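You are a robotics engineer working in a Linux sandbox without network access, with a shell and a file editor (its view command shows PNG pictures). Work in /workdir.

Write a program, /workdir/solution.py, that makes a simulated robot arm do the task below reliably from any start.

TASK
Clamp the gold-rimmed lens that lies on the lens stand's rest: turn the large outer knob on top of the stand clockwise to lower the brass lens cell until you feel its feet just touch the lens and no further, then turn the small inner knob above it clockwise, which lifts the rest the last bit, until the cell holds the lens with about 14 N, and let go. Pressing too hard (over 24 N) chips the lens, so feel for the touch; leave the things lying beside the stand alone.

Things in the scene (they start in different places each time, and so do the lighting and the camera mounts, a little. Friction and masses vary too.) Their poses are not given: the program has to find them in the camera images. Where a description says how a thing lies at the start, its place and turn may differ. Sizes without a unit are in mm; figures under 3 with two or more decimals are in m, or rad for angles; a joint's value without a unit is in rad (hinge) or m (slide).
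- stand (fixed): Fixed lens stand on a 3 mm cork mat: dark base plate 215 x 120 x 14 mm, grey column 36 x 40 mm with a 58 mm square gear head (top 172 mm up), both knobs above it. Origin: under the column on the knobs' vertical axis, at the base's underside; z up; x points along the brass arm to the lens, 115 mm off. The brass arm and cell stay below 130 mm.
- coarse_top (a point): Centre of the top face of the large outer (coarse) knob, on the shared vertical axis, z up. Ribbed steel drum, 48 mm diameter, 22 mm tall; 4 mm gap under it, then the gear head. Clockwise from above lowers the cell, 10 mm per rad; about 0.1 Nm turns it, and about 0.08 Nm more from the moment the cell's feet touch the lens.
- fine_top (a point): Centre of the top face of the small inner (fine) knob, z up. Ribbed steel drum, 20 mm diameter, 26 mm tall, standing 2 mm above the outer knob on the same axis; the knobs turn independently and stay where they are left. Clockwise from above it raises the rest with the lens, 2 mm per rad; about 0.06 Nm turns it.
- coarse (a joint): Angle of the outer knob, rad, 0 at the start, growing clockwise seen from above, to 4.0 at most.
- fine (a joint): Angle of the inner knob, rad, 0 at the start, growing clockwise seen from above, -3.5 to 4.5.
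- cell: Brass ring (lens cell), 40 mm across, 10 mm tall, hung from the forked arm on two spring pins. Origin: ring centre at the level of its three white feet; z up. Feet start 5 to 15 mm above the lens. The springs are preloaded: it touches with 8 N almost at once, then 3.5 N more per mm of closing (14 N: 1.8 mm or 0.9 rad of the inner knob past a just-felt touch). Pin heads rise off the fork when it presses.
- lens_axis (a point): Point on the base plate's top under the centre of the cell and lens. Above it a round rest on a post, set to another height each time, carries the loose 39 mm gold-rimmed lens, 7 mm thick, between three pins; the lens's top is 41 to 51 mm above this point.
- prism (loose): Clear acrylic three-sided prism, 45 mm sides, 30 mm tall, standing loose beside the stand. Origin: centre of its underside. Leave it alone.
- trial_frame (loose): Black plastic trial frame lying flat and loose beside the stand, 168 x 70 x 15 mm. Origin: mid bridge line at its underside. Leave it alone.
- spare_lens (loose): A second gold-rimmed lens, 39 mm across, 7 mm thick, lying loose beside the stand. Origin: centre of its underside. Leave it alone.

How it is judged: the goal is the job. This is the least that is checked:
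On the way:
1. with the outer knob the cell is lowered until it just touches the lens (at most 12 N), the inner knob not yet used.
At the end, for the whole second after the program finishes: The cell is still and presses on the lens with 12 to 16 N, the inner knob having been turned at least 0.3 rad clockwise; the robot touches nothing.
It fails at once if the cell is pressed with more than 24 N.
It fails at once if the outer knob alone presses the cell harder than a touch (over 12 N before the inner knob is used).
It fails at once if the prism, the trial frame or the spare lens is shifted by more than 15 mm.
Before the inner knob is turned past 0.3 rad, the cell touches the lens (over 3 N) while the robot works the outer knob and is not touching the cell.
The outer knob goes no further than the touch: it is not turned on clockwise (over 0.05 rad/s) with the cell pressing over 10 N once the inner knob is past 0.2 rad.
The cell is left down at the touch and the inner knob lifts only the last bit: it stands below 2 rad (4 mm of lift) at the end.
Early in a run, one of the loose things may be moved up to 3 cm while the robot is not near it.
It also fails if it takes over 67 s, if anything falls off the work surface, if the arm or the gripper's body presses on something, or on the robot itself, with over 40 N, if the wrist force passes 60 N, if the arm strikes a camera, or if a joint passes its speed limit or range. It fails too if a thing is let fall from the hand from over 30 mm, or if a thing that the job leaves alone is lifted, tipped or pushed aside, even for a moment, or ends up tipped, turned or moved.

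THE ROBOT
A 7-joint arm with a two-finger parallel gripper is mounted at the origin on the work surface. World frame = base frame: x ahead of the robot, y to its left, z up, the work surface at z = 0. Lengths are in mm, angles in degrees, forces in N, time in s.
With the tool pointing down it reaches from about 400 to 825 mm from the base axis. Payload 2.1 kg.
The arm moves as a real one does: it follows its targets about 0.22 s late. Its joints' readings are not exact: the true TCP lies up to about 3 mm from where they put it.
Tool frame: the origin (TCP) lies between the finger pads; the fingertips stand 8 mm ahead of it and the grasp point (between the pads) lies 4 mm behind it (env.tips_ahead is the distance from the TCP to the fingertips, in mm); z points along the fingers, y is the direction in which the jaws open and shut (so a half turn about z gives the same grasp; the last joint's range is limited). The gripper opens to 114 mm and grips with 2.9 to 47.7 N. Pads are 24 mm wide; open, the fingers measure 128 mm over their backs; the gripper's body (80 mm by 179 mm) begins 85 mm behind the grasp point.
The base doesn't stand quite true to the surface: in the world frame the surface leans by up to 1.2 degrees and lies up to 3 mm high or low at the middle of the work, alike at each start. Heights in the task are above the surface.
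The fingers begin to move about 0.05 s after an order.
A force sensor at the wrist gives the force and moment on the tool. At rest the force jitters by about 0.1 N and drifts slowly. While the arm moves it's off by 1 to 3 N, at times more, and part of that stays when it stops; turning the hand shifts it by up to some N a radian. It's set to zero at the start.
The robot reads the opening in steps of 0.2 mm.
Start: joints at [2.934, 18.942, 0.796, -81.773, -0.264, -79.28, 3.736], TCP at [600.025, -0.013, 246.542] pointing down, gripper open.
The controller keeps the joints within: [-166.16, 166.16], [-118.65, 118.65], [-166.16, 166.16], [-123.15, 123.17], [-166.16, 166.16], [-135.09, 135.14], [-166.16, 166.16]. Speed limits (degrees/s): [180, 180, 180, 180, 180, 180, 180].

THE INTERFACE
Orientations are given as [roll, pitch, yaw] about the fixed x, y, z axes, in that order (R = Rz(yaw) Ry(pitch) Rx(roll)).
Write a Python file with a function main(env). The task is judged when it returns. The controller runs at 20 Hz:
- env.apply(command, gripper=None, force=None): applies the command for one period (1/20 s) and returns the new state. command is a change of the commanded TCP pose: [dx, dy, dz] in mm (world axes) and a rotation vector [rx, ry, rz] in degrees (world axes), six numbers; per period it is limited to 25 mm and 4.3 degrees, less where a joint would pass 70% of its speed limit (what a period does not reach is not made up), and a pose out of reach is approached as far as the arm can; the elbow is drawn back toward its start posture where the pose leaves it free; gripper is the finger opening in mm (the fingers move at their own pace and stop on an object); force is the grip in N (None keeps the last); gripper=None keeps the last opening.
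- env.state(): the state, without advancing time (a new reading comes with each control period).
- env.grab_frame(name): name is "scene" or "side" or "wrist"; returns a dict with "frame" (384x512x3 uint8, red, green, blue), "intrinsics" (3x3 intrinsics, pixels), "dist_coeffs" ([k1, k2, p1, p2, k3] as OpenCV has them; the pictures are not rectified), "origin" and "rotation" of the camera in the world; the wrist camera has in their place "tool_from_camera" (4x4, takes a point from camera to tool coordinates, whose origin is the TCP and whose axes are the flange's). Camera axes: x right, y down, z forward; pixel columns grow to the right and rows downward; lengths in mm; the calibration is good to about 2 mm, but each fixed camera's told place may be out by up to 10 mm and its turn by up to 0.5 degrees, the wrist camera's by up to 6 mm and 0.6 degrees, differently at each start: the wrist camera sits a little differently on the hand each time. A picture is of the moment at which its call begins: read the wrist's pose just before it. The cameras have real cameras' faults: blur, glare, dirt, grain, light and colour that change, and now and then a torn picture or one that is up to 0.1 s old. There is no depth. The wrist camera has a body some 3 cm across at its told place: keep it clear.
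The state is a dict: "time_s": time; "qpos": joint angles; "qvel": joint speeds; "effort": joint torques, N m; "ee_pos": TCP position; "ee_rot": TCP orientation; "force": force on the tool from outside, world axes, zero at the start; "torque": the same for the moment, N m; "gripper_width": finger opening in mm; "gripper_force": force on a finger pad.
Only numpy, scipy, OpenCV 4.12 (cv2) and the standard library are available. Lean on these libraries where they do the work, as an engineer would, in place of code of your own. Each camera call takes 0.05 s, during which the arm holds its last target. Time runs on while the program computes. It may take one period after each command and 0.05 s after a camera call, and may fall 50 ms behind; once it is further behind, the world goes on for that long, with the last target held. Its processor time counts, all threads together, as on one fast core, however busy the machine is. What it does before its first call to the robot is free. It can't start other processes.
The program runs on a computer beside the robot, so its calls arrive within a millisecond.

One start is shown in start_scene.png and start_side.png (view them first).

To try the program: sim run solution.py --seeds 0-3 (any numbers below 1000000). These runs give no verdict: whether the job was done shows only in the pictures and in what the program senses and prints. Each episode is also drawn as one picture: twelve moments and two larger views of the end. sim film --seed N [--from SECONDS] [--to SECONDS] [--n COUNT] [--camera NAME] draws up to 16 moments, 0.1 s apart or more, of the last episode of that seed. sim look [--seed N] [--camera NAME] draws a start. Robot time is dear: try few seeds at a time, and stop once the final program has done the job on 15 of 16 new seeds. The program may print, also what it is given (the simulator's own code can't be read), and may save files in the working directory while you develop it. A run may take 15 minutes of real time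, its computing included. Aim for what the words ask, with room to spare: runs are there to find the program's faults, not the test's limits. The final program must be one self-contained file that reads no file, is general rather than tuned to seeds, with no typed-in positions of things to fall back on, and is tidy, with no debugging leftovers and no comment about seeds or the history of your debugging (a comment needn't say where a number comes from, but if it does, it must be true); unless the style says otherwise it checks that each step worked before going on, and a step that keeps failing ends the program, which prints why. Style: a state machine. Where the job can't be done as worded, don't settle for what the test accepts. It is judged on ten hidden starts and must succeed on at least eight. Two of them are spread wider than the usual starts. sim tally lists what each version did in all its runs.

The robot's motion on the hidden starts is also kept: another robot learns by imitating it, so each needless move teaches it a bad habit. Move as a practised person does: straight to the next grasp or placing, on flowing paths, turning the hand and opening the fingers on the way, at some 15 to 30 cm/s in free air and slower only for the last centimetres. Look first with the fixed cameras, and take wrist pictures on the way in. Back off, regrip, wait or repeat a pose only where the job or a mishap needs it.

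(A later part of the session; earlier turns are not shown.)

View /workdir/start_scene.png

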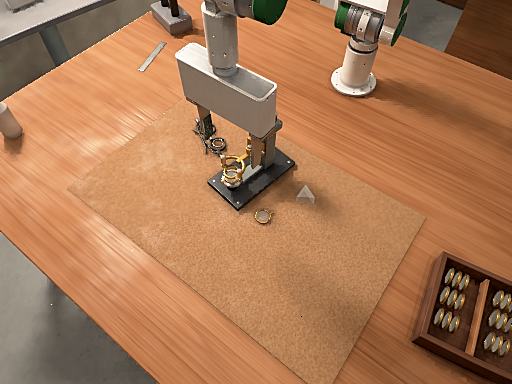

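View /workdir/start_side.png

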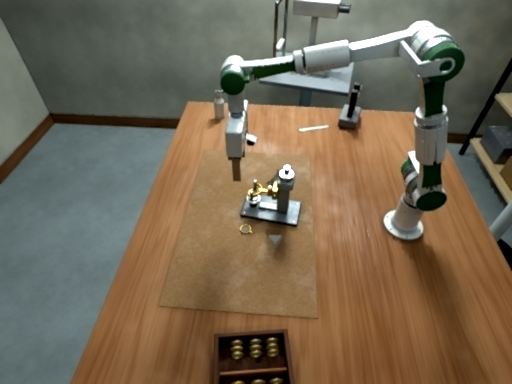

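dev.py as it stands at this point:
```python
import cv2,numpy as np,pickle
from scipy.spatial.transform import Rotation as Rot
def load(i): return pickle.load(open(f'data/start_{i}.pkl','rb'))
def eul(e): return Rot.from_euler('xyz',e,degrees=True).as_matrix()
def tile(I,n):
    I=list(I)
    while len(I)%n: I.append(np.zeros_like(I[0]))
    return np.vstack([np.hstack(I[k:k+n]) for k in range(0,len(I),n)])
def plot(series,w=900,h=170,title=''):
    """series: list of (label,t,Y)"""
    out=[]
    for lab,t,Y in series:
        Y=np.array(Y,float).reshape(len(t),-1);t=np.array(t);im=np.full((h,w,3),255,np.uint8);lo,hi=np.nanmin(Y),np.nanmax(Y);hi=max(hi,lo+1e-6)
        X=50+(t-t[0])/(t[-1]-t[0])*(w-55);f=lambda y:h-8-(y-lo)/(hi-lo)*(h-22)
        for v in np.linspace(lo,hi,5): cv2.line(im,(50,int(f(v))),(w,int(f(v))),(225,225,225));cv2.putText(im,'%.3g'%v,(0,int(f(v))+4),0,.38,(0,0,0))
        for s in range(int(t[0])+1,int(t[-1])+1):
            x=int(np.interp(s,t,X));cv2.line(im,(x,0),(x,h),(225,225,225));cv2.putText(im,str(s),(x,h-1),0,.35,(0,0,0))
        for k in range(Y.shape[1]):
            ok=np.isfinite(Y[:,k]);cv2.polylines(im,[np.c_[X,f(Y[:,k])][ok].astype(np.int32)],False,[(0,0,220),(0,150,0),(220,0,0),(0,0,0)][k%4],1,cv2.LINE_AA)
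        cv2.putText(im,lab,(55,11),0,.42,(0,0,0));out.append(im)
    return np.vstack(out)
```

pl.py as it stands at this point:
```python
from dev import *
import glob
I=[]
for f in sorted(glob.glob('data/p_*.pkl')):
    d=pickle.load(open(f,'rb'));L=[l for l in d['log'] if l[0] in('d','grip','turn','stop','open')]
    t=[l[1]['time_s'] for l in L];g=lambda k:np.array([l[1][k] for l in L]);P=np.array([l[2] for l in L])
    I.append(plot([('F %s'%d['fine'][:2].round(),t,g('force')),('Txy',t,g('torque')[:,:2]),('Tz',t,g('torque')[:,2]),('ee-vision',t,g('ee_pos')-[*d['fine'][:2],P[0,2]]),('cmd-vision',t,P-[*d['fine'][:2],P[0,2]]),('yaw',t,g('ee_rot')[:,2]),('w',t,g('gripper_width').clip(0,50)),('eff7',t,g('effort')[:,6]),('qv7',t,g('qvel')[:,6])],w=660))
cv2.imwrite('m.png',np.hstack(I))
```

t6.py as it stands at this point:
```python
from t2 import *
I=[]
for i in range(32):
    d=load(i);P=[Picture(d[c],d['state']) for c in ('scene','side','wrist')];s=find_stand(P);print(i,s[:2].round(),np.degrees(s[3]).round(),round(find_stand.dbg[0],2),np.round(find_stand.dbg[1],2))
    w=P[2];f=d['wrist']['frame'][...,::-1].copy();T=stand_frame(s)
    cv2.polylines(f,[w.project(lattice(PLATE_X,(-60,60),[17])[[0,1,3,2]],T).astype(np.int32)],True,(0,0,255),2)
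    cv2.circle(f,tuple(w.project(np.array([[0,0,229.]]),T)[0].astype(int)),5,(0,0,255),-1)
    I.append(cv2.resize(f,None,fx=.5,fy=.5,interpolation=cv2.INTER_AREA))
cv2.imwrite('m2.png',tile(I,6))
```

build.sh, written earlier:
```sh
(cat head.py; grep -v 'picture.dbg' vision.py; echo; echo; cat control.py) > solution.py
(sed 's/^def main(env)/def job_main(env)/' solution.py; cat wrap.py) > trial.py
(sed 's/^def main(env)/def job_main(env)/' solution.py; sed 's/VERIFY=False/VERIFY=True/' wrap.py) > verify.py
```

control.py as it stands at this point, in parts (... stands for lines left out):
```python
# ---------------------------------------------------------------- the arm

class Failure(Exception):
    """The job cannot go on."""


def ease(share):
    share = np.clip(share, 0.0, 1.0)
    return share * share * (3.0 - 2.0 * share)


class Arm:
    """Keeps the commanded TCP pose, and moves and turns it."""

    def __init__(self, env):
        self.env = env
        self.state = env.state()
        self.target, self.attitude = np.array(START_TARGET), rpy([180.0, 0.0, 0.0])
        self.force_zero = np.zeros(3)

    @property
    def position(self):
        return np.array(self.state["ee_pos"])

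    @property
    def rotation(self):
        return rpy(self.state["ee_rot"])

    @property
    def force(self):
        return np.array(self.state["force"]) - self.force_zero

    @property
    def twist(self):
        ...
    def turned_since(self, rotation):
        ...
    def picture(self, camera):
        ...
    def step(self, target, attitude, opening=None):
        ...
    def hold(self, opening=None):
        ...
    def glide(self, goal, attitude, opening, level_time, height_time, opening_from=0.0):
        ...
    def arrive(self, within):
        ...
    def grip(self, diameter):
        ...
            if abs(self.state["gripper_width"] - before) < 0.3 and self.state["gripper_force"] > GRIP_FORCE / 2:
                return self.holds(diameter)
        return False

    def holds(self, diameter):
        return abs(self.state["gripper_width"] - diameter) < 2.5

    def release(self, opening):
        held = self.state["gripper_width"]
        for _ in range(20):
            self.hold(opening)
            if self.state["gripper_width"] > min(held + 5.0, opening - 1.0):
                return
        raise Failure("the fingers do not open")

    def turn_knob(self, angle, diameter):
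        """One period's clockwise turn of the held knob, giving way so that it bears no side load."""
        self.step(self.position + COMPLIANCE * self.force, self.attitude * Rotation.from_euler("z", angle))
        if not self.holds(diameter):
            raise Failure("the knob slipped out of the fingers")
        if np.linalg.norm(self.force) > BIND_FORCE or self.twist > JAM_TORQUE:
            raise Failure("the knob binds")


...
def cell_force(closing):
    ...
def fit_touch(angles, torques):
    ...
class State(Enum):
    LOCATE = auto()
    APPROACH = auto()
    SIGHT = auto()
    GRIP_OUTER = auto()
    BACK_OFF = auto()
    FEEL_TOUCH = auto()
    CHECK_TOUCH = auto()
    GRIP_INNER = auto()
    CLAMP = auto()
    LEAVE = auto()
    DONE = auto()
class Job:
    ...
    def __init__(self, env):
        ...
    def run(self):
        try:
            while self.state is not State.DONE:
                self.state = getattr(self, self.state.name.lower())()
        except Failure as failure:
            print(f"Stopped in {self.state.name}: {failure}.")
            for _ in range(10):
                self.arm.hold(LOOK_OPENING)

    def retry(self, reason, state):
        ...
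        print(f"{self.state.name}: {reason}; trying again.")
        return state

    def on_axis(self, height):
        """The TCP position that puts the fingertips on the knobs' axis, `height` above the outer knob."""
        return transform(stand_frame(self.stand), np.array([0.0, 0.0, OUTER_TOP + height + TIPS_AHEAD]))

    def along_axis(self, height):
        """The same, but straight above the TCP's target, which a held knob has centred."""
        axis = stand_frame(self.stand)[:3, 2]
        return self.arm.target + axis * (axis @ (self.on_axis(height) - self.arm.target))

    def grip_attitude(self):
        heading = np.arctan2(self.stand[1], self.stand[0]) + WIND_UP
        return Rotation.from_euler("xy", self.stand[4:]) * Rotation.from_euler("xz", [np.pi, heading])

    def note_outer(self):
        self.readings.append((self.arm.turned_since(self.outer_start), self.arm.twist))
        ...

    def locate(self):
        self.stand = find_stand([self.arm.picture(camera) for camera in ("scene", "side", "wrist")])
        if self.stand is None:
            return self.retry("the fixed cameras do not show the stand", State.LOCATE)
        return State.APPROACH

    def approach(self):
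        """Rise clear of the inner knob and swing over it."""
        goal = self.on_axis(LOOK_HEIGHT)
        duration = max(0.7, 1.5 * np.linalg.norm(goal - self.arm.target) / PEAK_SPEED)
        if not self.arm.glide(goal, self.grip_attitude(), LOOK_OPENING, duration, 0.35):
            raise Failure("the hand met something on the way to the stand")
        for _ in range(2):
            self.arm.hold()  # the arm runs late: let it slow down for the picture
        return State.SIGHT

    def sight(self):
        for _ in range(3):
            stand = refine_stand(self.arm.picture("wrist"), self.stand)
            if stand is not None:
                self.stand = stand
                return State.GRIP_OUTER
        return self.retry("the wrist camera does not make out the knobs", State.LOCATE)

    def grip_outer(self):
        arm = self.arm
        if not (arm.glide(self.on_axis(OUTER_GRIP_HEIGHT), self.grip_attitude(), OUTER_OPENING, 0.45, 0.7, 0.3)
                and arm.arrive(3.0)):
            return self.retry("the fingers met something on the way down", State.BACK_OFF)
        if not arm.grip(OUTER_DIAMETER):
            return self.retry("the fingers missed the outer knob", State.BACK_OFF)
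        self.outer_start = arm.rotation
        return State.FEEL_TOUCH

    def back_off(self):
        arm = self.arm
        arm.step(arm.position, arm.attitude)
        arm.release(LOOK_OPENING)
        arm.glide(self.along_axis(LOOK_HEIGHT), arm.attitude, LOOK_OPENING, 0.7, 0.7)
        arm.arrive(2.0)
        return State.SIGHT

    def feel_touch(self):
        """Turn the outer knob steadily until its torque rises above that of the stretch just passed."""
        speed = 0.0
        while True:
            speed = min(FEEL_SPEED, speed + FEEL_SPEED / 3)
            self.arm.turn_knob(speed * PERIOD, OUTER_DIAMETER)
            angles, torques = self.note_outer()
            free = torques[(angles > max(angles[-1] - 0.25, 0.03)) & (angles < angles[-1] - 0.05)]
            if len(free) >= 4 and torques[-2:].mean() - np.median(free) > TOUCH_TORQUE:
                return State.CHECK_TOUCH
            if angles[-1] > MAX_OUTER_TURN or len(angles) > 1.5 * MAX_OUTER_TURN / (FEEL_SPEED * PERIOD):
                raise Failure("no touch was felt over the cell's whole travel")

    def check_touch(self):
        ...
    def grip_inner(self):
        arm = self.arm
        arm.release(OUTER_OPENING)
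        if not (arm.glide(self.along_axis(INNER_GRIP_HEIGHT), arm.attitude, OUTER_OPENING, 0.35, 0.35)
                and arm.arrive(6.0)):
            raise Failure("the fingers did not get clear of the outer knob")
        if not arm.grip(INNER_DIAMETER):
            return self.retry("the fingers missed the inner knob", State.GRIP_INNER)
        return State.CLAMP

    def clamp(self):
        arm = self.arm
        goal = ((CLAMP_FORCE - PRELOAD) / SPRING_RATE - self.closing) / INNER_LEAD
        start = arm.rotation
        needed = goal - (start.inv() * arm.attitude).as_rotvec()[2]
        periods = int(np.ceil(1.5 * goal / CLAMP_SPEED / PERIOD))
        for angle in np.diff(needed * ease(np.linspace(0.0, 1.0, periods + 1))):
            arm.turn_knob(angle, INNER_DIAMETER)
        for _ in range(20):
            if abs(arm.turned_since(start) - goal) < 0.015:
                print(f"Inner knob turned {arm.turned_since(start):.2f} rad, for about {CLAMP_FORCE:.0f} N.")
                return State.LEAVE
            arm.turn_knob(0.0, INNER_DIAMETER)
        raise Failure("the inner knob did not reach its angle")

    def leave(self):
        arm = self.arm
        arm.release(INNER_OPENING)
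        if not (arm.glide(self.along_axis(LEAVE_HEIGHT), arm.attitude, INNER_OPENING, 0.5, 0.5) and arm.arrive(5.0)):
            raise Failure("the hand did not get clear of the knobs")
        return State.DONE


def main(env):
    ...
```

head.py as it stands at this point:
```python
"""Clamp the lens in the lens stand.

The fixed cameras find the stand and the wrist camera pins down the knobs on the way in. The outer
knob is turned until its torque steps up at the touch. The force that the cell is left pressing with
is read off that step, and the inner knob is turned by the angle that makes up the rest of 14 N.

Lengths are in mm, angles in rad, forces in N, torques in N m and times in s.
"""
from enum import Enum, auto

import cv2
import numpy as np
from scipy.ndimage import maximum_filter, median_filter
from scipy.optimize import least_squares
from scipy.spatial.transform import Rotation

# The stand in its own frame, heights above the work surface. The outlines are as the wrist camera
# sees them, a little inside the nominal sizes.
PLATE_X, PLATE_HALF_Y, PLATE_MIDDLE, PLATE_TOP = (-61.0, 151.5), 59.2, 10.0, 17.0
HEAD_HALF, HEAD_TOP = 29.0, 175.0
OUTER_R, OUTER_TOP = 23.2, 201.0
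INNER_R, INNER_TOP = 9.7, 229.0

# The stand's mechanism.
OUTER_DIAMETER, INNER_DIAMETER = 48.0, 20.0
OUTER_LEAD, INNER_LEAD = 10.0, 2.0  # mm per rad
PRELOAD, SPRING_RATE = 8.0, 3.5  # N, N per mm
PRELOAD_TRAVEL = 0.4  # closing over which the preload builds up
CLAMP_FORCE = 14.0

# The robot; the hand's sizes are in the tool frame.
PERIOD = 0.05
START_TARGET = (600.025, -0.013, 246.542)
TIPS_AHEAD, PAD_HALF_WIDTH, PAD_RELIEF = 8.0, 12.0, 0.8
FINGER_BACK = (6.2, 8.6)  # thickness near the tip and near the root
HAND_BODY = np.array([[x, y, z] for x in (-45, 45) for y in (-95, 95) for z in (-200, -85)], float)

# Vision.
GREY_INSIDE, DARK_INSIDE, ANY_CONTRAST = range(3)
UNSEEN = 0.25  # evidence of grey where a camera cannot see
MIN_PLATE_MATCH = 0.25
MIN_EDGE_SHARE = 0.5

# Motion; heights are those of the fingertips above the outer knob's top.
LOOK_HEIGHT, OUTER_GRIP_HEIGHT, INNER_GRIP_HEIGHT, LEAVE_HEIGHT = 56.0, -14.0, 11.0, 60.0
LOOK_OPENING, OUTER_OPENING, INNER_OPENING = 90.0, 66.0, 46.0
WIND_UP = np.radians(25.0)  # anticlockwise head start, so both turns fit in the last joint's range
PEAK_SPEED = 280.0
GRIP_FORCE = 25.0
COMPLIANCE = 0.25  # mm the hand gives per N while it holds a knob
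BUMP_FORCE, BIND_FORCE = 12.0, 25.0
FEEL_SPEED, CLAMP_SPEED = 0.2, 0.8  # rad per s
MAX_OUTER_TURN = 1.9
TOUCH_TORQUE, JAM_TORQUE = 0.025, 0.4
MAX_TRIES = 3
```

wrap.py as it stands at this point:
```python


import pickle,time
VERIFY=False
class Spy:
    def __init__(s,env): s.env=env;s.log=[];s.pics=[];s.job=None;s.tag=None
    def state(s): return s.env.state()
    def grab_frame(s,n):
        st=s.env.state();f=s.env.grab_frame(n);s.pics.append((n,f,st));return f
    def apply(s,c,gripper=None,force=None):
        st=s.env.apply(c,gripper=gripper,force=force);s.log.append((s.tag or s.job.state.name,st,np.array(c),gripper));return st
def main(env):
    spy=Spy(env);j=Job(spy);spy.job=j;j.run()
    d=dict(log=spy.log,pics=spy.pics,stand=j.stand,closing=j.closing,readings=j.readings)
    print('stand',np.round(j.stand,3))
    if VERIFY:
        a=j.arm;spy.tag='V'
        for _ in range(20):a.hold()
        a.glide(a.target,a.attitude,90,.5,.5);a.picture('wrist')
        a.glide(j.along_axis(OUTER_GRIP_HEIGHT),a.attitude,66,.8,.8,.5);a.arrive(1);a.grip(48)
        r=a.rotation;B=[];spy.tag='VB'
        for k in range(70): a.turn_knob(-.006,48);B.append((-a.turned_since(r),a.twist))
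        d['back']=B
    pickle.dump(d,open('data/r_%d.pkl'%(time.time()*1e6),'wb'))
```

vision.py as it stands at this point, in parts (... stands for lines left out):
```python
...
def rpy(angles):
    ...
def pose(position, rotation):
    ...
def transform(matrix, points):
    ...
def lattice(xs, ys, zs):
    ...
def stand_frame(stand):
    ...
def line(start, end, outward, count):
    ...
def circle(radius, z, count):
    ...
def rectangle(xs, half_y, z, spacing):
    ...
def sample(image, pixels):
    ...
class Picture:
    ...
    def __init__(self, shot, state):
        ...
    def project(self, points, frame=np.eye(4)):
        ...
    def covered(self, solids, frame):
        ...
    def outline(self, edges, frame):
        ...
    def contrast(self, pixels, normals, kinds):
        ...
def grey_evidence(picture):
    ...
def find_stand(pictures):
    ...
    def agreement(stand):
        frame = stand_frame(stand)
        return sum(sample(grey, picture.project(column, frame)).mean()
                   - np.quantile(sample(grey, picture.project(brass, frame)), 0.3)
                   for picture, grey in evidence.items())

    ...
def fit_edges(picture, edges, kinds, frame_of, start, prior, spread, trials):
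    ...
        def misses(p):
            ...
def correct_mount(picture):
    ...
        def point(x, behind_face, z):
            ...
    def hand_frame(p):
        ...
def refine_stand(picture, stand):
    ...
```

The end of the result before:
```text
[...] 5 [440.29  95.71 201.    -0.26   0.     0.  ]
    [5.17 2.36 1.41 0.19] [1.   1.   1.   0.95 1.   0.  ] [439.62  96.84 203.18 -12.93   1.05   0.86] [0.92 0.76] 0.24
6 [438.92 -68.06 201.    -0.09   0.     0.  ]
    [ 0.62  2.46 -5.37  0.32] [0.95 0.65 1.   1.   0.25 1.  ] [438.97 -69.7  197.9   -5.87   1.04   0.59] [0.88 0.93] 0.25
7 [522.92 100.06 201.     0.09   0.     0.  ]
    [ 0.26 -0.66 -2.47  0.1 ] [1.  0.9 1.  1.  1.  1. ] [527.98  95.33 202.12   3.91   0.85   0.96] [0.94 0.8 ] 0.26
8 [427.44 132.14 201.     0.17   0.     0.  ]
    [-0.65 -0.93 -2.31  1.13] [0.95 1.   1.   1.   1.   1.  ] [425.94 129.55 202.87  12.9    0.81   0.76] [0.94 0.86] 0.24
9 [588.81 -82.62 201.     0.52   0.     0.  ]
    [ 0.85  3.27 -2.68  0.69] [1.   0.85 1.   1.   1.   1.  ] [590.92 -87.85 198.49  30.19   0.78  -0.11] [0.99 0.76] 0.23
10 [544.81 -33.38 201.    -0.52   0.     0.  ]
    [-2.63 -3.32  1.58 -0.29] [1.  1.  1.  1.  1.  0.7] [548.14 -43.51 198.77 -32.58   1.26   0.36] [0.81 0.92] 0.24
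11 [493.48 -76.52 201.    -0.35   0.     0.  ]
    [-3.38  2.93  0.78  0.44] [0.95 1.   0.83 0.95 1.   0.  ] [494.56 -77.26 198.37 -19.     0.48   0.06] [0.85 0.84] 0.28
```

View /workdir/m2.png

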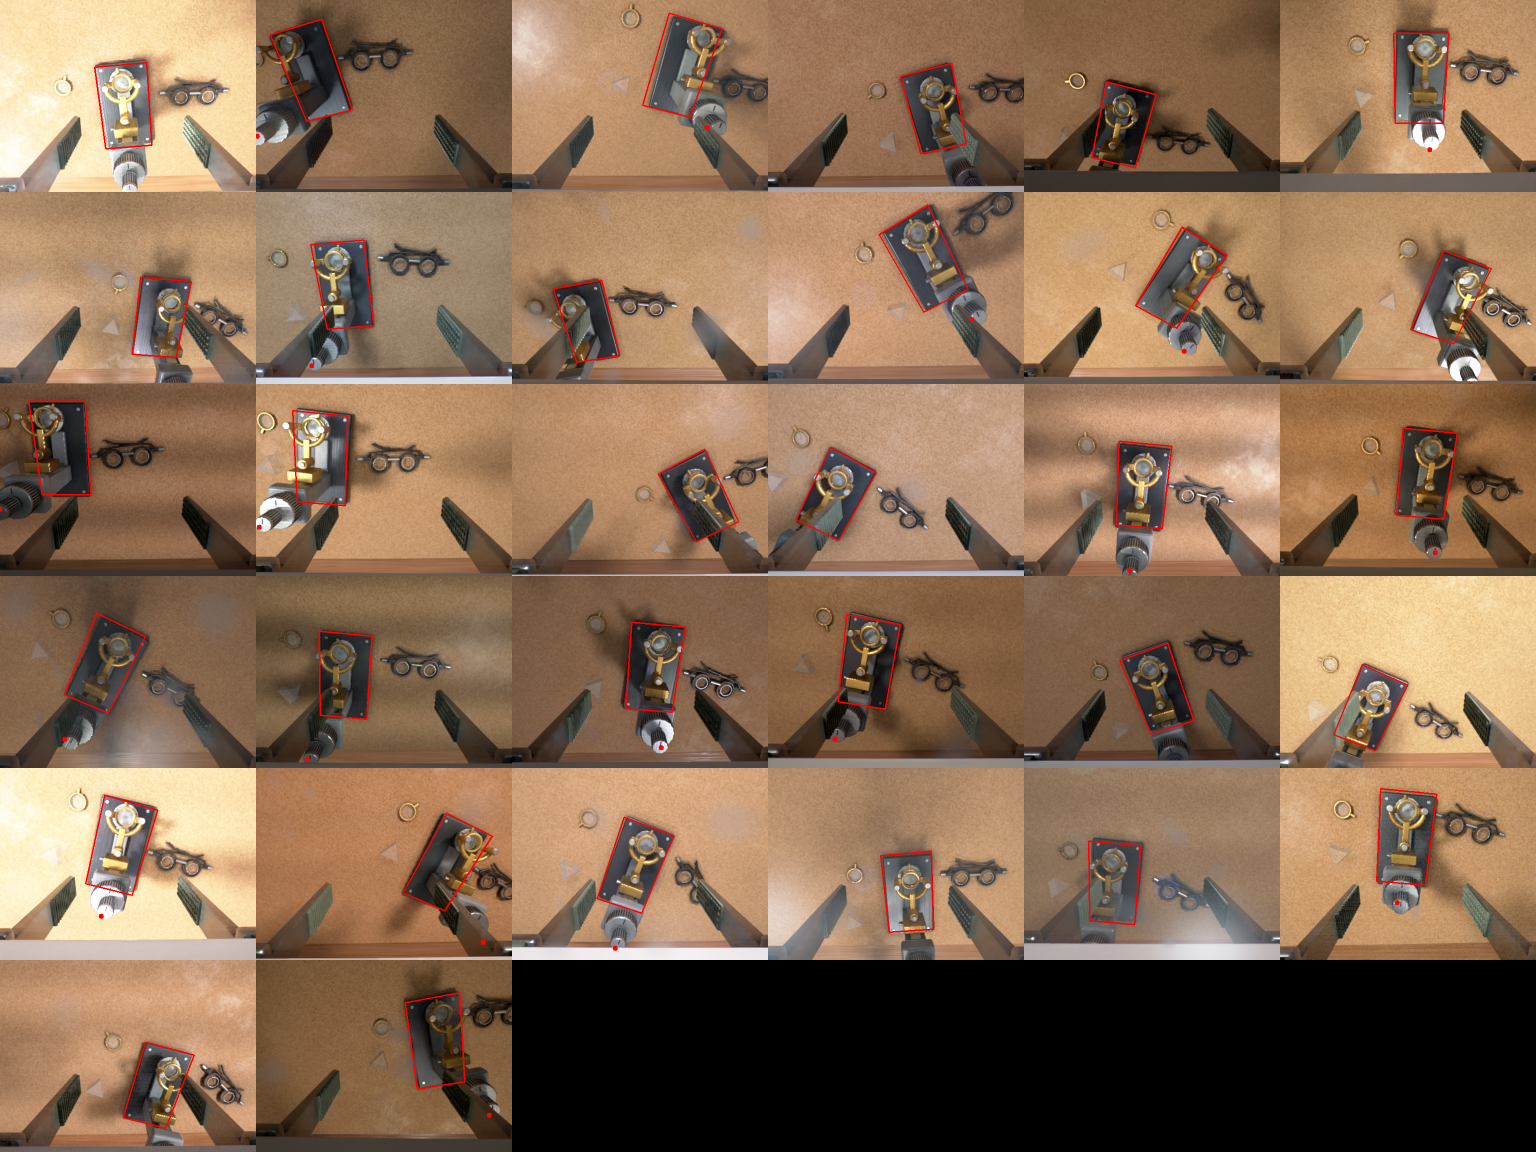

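```bash
cd /workdir; sim run verify.py --seeds 3-5
cat > pl.py <<'E'
from dev import *
import glob,sys
I=[]
for f in sorted(glob.glob('data/r_*.pkl'))[-int(sys.argv[1]):]:
    d=pickle.load(open(f,'rb'));L=[l for l in d['log'] if l[0][0]!='V']
    t=[l[1]['time_s'] for l in L];g=lambda k:np.array([l[1][k] for l in L])
    tw=[-(eul(l[1]['ee_rot'])[:,2]@l[1]['torque']) for l in L]
    S=[('F %s'%d['stand'][:2].round(),t,g('force')),('Tz',t,np.c_[tw,g('effort')[:,6]]),('xy',t,(g('ee_pos')-d['stand'][:3])[:,:2].clip(-6,6)),('z',t,g('ee_pos')[:,2]-8-d['stand'][2]),('speed',t,np.r_[0,np.linalg.norm(np.diff(g('ee_pos'),axis=0),axis=1)/np.diff(t)]),('q7',t,g('qpos')[:,6]),('w',t,g('gripper_width'))]
    if 'back' in d: B=np.array(d['back'])[8:];S.append(('back: torque vs mm',B[:,0]*10,B[:,1]))
    I.append(plot(S,w=660));print([(a[0],round(a[1]['time_s'],2)) for a,b in zip(L,[['']]+L) if a[0]!=b[0]],t[-1],[(n,round(s['time_s'],2)) for n,_,s in d['pics']])
cv2.imwrite('m.png',np.hstack(I))
E
python3 pl.py 3
```

View /workdir/m.png

```text
seed 3: ran (19.83 s, 0.13 s of it while the program computed)
  peaks (forces smoothed over 0.04 s; joint_speed as a share of its limit): {'wrist_N': 4.6, 'joint_speed': 0.24}
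  printed:
    Touch after 1.10 rad of the outer knob, at about 8.9 N.
    Inner knob turned 0.71 rad, for about 14 N.
    stand [ 4.84391e+02 -1.06065e+02  1.98626e+02  2.84000e-01  1.60000e-02
      1.10000e-02]
seed 4: ran (18.0 s, 0.05 s of it while the program computed)
  peaks (forces smoothed over 0.04 s; joint_speed as a share of its limit): {'wrist_N': 5.21, 'joint_speed': 0.26}
  printed:
    Touch after 0.77 rad of the outer knob, at about 8.7 N.
    Inner knob turned 0.75 rad, for about 14 N.
    stand [ 5.62096e+02 -2.18880e+01  1.98015e+02 -3.90000e-02  1.90000e-02
      6.00000e-03]
seed 5: ran (20.27 s, 0.07 s of it while the program computed)
  peaks (forces smoothed over 0.04 s; joint_speed as a share of its limit): {'wrist_N': 4.49, 'joint_speed': 0.24}
  printed:
    Touch after 1.17 rad of the outer knob, at about 8.8 N.
    Inner knob turned 0.73 rad, for about 14 N.
    stand [ 4.39356e+02  9.67420e+01  2.02463e+02 -2.31000e-01  1.60000e-02
      3.00000e-03]
seed 3 drawn, picture: /workdir/pics/film_50_3.png
seed 4 drawn, picture: /workdir/pics/film_50_4.png
seed 5 drawn, picture: /workdir/pics/film_50_5.png
3 run
[('APPROACH', 0.2), ('GRIP_OUTER', 1.1), ('FEEL_TOUCH', 2.35), ('CHECK_TOUCH', 6.25), ('GRIP_INNER', 6.6), ('CLAMP', 7.75), ('LEAVE', 9.4)] 10.2 [('scene', 0.0), ('side', 0.05), ('wrist', 0.1), ('wrist', 0.95), ('wrist', 11.7)]
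[('APPROACH', 0.2), ('GRIP_OUTER', 1.48), ('FEEL_TOUCH', 2.67), ('CHECK_TOUCH', 8.57), ('GRIP_INNER', 8.93), ('CLAMP', 10.07), ('LEAVE', 11.68)] 12.475 [('scene', 0.0), ('side', 0.05), ('wrist', 0.1), ('wrist', 1.3), ('wrist', 13.97)]
[('APPROACH', 0.25), ('GRIP_OUTER', 1.33), ('FEEL_TOUCH', 2.58), ('CHECK_TOUCH', 8.13), ('GRIP_INNER', 8.48), ('CLAMP', 9.63), ('LEAVE', 11.23)] 12.0333 [('scene', 0.0), ('side', 0.05), ('wrist', 0.1), ('wrist', 1.15), ('wrist', 13.53)]
```

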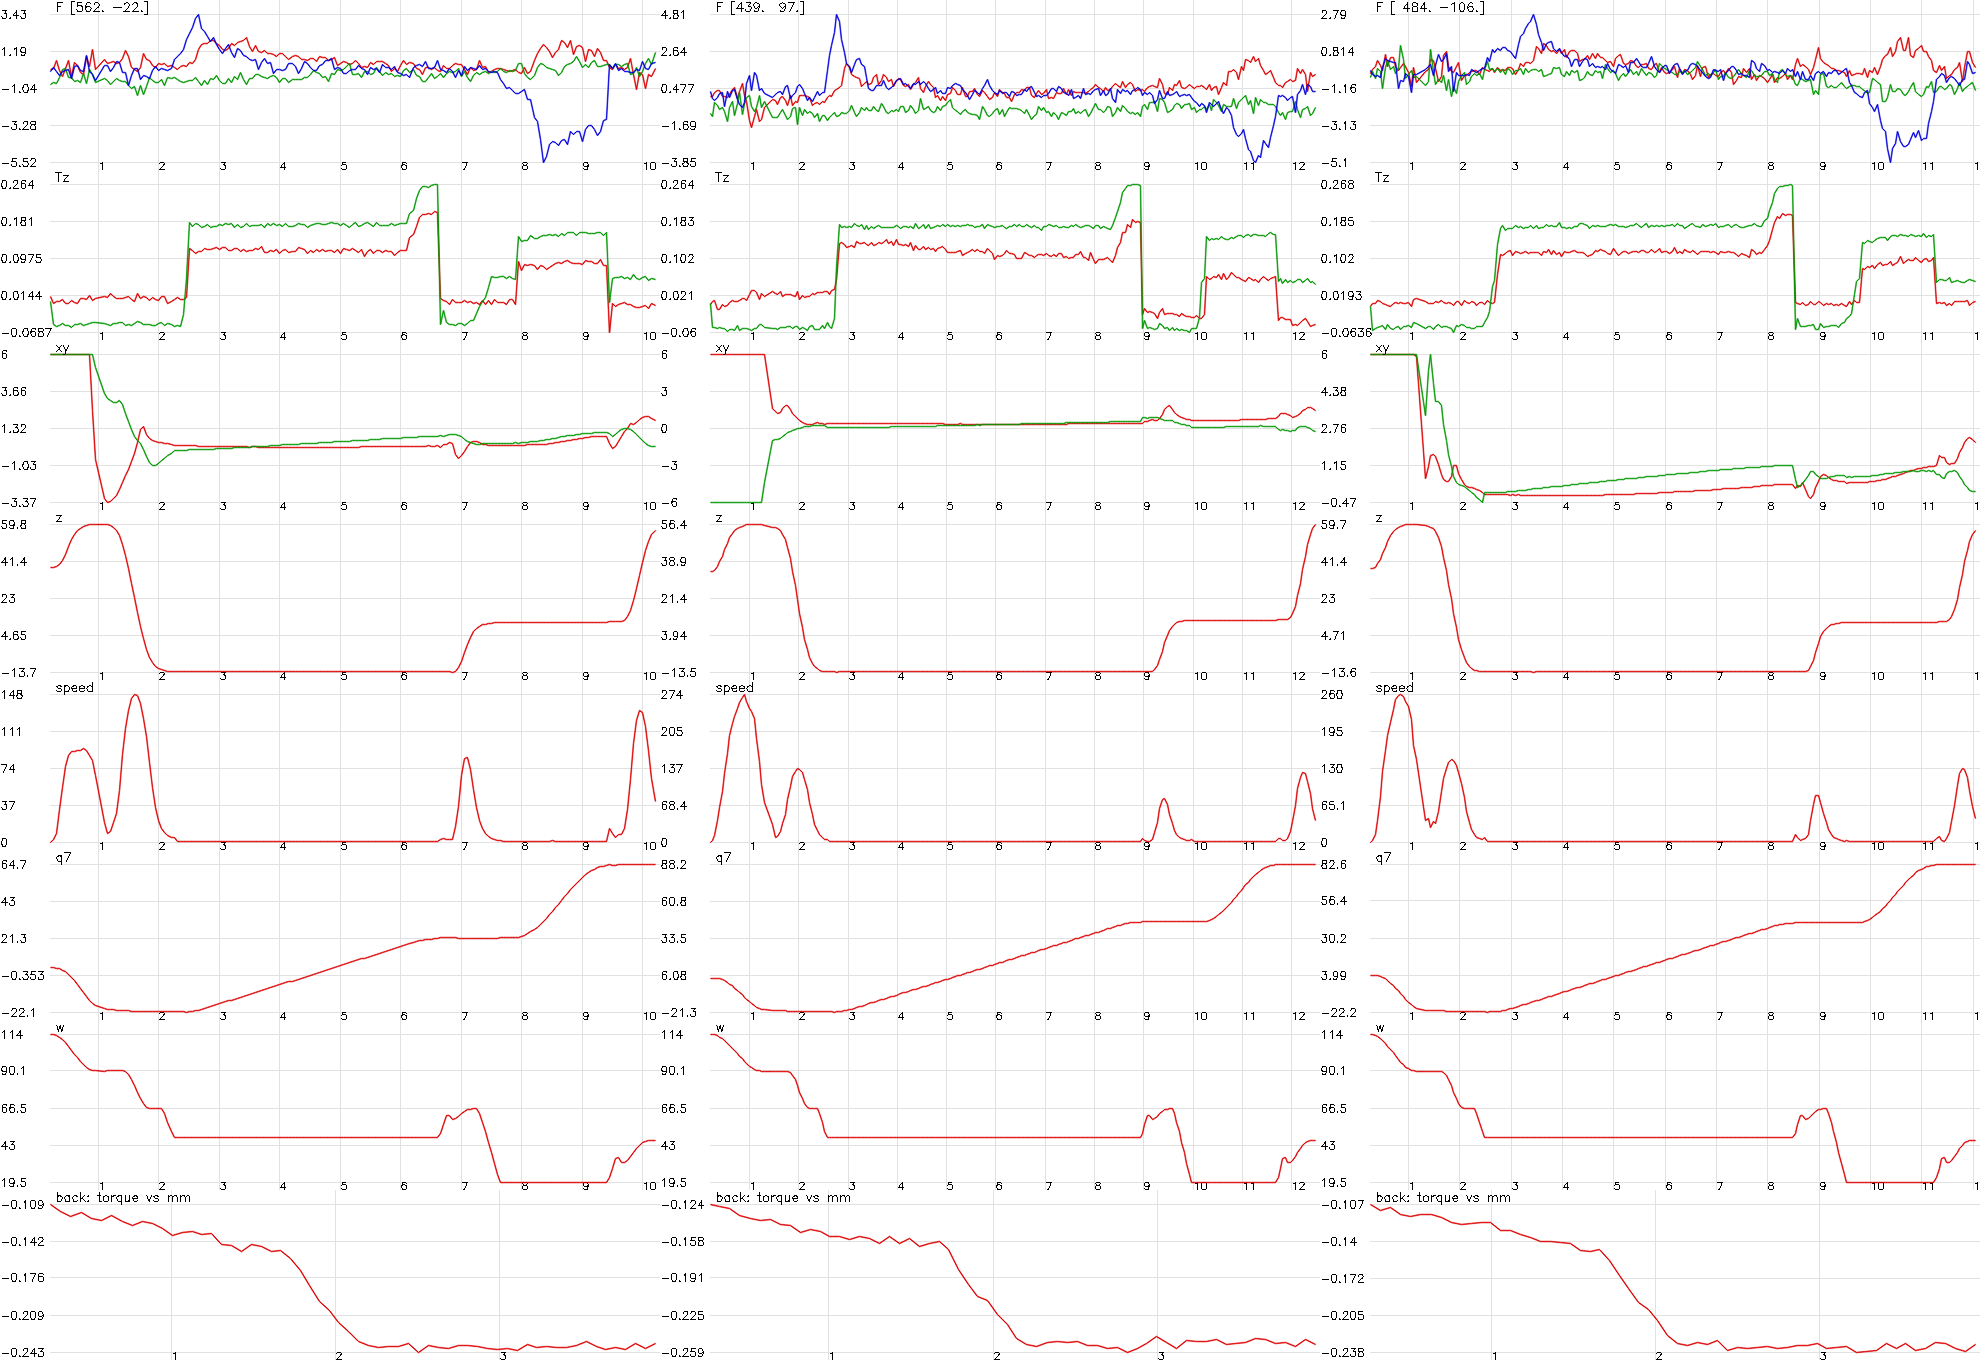

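```bash
cd /workdir; python3 - <<'E'
s=open('control.py').read()
def rep(a,b,new):
    global s
    i=s.index(a); j=s.index(b,i); s=s[:i]+new+s[j:]
rep("def ease","    @property\n    def position",'''def ease(share):
    """Minimum-jerk progress; its peak rate is EASE_PEAK times the mean."""
    share = np.clip(share, 0.0, 1.0)
    return share ** 3 * (10.0 - 15.0 * share + 6.0 * share ** 2)


def increments(duration):
    return np.diff(ease(np.linspace(0.0, 1.0, max(1, round(duration / PERIOD)) + 1)))


class Arm:
    """Keeps the commanded pose and opening. Free moves are strokes that overlap and add up."""

    def __init__(self, env):
        self.env = env
        self.state = env.state()
        self.target, self.attitude = np.array(START_TARGET), rpy([180.0, 0.0, 0.0])
        self.opening = self.state["gripper_width"]
        self.plan = np.zeros((0, 7))  # per coming period: shift, rotation vector, change of opening
        self.force_zero = np.zeros(3)

''')
rep("    def step(","    def holds",'''    def step(self, shift=(0.0, 0.0, 0.0), turn=(0.0, 0.0, 0.0)):
        self.state = self.env.apply([*shift, *np.degrees(turn)], gripper=self.opening, force=GRIP_FORCE)
        self.target = self.target + shift
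        self.attitude = Rotation.from_rotvec(turn) * self.attitude

    def destination(self):
        return self.target + self.plan[:, :3].sum(axis=0)

    def stroke(self, duration, shift=(0.0, 0.0, 0.0), attitude=None, opening=None):
        """Add a smooth move, starting now, to those under way."""
        turn = np.zeros(3) if attitude is None else (attitude * self.attitude.inv()).as_rotvec()
        widen = 0.0 if opening is None else opening - self.opening
        steps = np.outer(increments(duration), [*shift, *turn, widen])
        self.plan = np.pad(self.plan, ((0, max(0, len(steps) - len(self.plan))), (0, 0)))
        self.plan[:len(steps)] += steps

    def cancel(self):
        self.plan = self.plan[:0]

    def follow(self, duration=None):
        """Run the strokes for `duration`, or to their end. False on a bump."""
        for _ in range(len(self.plan) if duration is None else min(len(self.plan), round(duration / PERIOD))):
            move, self.plan = self.plan[0], self.plan[1:]
            self.opening += move[6]
            self.step(move[:3], move[3:6])
            if np.linalg.norm(self.force) > BUMP_FORCE:
                self.cancel()
                return False
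        return True

    def arrive(self, within):
        """Finish the strokes and let the arm get `within` of its target's height. False if it does not."""
        if not self.follow():
            return False
        for _ in range(20):
            if np.linalg.norm(self.force) > BUMP_FORCE:
                break
            if abs(self.position[2] - self.target[2]) < within:
                return True
            self.step()
        return False

    def grip(self, diameter):
        """Close the fingers; True once they hold something of that size."""
        self.opening = diameter - 15.0
        self.force_zero = np.array(self.state["force"])
        for _ in range(25):
            before = self.state["gripper_width"]
            self.step()
            if abs(self.state["gripper_width"] - before) < 0.3 and self.state["gripper_force"] > GRIP_FORCE / 2:
                return self.holds(diameter)
        return False

''')
rep("    def release(","        if not self.holds(diameter):\n            raise",'''    def release(self, opening):
        held, self.opening = self.state["gripper_width"], opening
        for _ in range(20):
            self.step()
            if self.state["gripper_width"] > min(held + 2.0, opening - 1.0):
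                return
        raise Failure("the fingers do not open")

    def turn_knob(self, angle, diameter):
        """One period's clockwise turn of the held knob, giving way so that it bears no side load."""
        self.step(self.position + COMPLIANCE * self.force - self.target, self.attitude.apply([0.0, 0.0, angle]))
''')
s=s.replace('''            for _ in range(10):
                self.arm.hold(LOOK_OPENING)
''','''            self.arm.opening = LOOK_OPENING
            for _ in range(10):
                self.arm.step()
''')
rep("    def along_axis","    def grip_attitude",'''    def lift_to(self, height):
        """The shift along the knobs' axis that brings the fingertips to `height`."""
        axis = stand_frame(self.stand)[:3, 2]
        return axis * (axis @ (self.on_axis(height) - self.arm.destination()))

''')
rep("    def approach","        if not arm.grip(OUTER",'''    def approach(self):
        """Rise clear of the inner knob, swing over it and curve into the descent."""
        arm = self.arm
        arm.stroke(0.4, self.lift_to(TRAVEL_HEIGHT))
        swing = self.on_axis(TRAVEL_HEIGHT) - arm.destination()
        duration = max(0.7, EASE_PEAK * np.linalg.norm(swing) / PEAK_SPEED)
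        arm.stroke(duration, swing, self.grip_attitude())
        arm.stroke(0.6, opening=LOOK_OPENING)
        if arm.follow(duration - 0.15):
            arm.stroke(DESCENT_TIME, self.lift_to(OUTER_GRIP_HEIGHT))
            if arm.follow(0.25):  # the arm runs late, so this is where it is slowest
                return State.SIGHT
        raise Failure("the hand met something on the way to the stand")

    def sight(self):
        for _ in range(3):
            stand = refine_stand(self.arm.picture("wrist"), self.stand)
            if stand is not None:
                self.stand = stand
                return State.GRIP_OUTER
        self.arm.cancel()
        return self.retry("the wrist camera does not make out the knobs", State.LOCATE)

    def grip_outer(self):
        """Steer the descent onto the knob as sighted, and close on it."""
        arm = self.arm
        arm.stroke(0.35, self.on_axis(OUTER_GRIP_HEIGHT) - arm.destination(), self.grip_attitude())
        arm.stroke(0.7, opening=OUTER_OPENING)
        if not arm.arrive(3.0):
            return self.retry("the fingers met something on the way down", State.BACK_OFF)
''')
rep("    def back_off","    def feel_touch",'''    def back_off(self):
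        """Go back up, to look again."""
        arm = self.arm
        arm.step(np.clip(arm.position - arm.target, -20.0, 20.0))
        arm.release(LOOK_OPENING)
        for shift in np.outer(increments(0.7), self.lift_to(TRAVEL_HEIGHT)):
            arm.step(shift)
        if not arm.arrive(2.0):
            raise Failure("the hand did not get clear of the knobs")
        return State.LOCATE

''')
s=s.replace('''        if not (arm.glide(self.along_axis(INNER_GRIP_HEIGHT), arm.attitude, OUTER_OPENING, 0.35, 0.35)
                and arm.arrive(6.0)):''','''        arm.stroke(0.35, self.lift_to(INNER_GRIP_HEIGHT))
        if not arm.arrive(6.0):''')
s=s.replace('''        periods = int(np.ceil(1.5 * goal / CLAMP_SPEED / PERIOD))
        for angle in np.diff(needed * ease(np.linspace(0.0, 1.0, periods + 1))):''','''        for angle in needed * increments(EASE_PEAK * goal / CLAMP_SPEED):''')
s=s.replace('''        if not (arm.glide(self.along_axis(LEAVE_HEIGHT), arm.attitude, INNER_OPENING, 0.5, 0.5) and arm.arrive(5.0)):''','''        arm.stroke(0.5, self.lift_to(TRAVEL_HEIGHT))
        if not arm.arrive(3.0):''')
open('control.py','w').write(s)
s=open('head.py').read()
s=s.replace("LOOK_HEIGHT, OUTER_GRIP_HEIGHT, INNER_GRIP_HEIGHT, LEAVE_HEIGHT = 56.0, -14.0, 11.0, 60.0","TRAVEL_HEIGHT, OUTER_GRIP_HEIGHT, INNER_GRIP_HEIGHT = 54.0, -14.0, 11.0")
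s=s.replace("PEAK_SPEED = 280.0","PEAK_SPEED, EASE_PEAK, DESCENT_TIME = 300.0, 1.875, 0.85").replace("0.2, 0.8  # rad","0.2, 1.0  # rad")
open('head.py','w').write(s)
s=open('wrap.py').read()
s=s.replace("a.hold()","a.step()").replace("a.glide(a.target,a.attitude,90,.5,.5);a.picture('wrist')","a.opening=70").replace("a.glide(j.along_axis(OUTER_GRIP_HEIGHT),a.attitude,66,.8,.8,.5)","a.stroke(.9,j.lift_to(OUTER_GRIP_HEIGHT))").replace("range(70): a.turn_knob(-.006","range(45): a.turn_knob(-.008")
open('wrap.py','w').write(s)
s=open('vision.py').read().replace("- np.quantile(sample(grey","- 2 * np.quantile(sample(grey");open('vision.py','w').write(s)
E
python3 t6.py | awk '{printf "%s | ", $0}' | sed 's/\[[ 0-9.-]*\] [-0-9.]* //g'; echo; sh build.sh; sim run trial.py --seeds 6-8; python3 pl.py 3
```

View /workdir/m.png

```text
0 0.66 [4.92 2.  ] | 1 0.65 [ 6.04 -0.19] | 2 0.5 [ 5.27 -0.59] | 3 0.51 [5.63 2.77] | 4 0.61 [5.13 3.69] | 5 0.56 [5.91 2.1 ] | 6 0.53 [4.28 1.84] | 7 0.59 [5.11 1.2 ] | 8 0.66 [1.2  1.63] | 9 0.51 [3.76 0.4 ] | 10 0.61 [4.81 0.16] | 11 0.64 [4.25 0.1 ] | 12 0.66 [5.   0.97] | 13 0.62 [4.63 1.28] | 14 0.55 [ 3.77 -0.11] | 15 0.65 [ 4.28 -0.22] | 16 0.5 [3.72 2.53] | 17 0.57 [5.51 2.57] | 18 0.54 [4.15 0.45] | 19 0.65 [4.43 0.63] | 20 0.74 [4.27 2.16] | 21 0.59 [4.59 1.2 ] | 22 0.64 [5.43 2.37] | 23 0.61 [5.18 2.45] | 24 0.63 [5.9  1.48] | 25 0.57 [5.02 2.71] | 26 0.59 [5.28 0.47] | 27 0.67 [3.96 1.9 ] | 28 0.56 [2.99 0.05] | 29 0.57 [ 2.89 -1.84] | 30 0.64 [3.18 1.27] | 31 0.55 [5.12 4.31] | 
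seed 6: ran (12.16 s, 0.06 s of it while the program computed)
  peaks (forces smoothed over 0.04 s; joint_speed as a share of its limit): {'wrist_N': 3.37, 'joint_speed': 0.3}
  printed:
    Touch after 0.90 rad of the outer knob, at about 8.8 N.
    Inner knob turned 0.73 rad, for about 14 N.
    stand [ 4.38501e+02 -6.95940e+01  1.98946e+02 -1.09000e-01  2.00000e-02
      5.00000e-03]
seed 7: ran (15.2 s, 0.05 s of it while the program computed)
  peaks (forces smoothed over 0.04 s; joint_speed as a share of its limit): {'wrist_N': 5.86, 'joint_speed': 0.29}
  printed:
    Touch after 1.57 rad of the outer knob, at about 8.8 N.
    Inner knob turned 0.73 rad, for about 14 N.
    stand [5.27974e+02 9.56170e+01 2.02451e+02 6.90000e-02 1.30000e-02 1.40000e-02]
seed 8: ran (5.69 s, 0.24 s of it while the program computed)
  peaks (forces smoothed over 0.04 s; joint_speed as a share of its limit): {'wrist_N': 1.34, 'joint_speed': 0.22}
  printed:
    SIGHT: the wrist camera does not make out the knobs; trying again.
    SIGHT: the wrist camera does not make out the knobs; trying again.
    Stopped in SIGHT: the wrist camera does not make out the knobs (3 tries).
    stand [512.563 143.858 201.      3.316   0.      0.   ]
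seed 6 drawn, picture: /workdir/pics/film_53_6.png
seed 7 drawn, picture: /workdir/pics/film_53_7.png
seed 8 drawn, picture: /workdir/pics/film_53_8.png
3 run
[('APPROACH', 0.2), ('SIGHT', 3.94)] 4.3917 [('scene', 0.0), ('side', 0.05), ('wrist', 0.1), ('wrist', 1.3), ('wrist', 1.42), ('wrist', 1.47), ('scene', 1.52), ('side', 1.57), ('wrist', 1.62), ('wrist', 2.47), ('wrist', 2.58), ('wrist', 2.62), ('scene', 2.73), ('side', 2.78), ('wrist', 2.83), ('wrist', 3.68), ('wrist', 3.73), ('wrist', 3.84)]
[('APPROACH', 0.2), ('GRIP_OUTER', 1.51), ('FEEL_TOUCH', 2.56), ('CHECK_TOUCH', 7.11), ('GRIP_INNER', 7.46), ('CLAMP', 8.56), ('LEAVE', 10.11)] 10.8583 [('scene', 0.0), ('side', 0.05), ('wrist', 0.1), ('wrist', 1.35)]
[('APPROACH', 0.2), ('GRIP_OUTER', 1.2), ('FEEL_TOUCH', 2.25), ('CHECK_TOUCH', 10.15), ('GRIP_INNER', 10.5), ('CLAMP', 11.6), ('LEAVE', 13.15)] 13.9 [('scene', 0.0), ('side', 0.05), ('wrist', 0.1), ('wrist', 1.05)]
```

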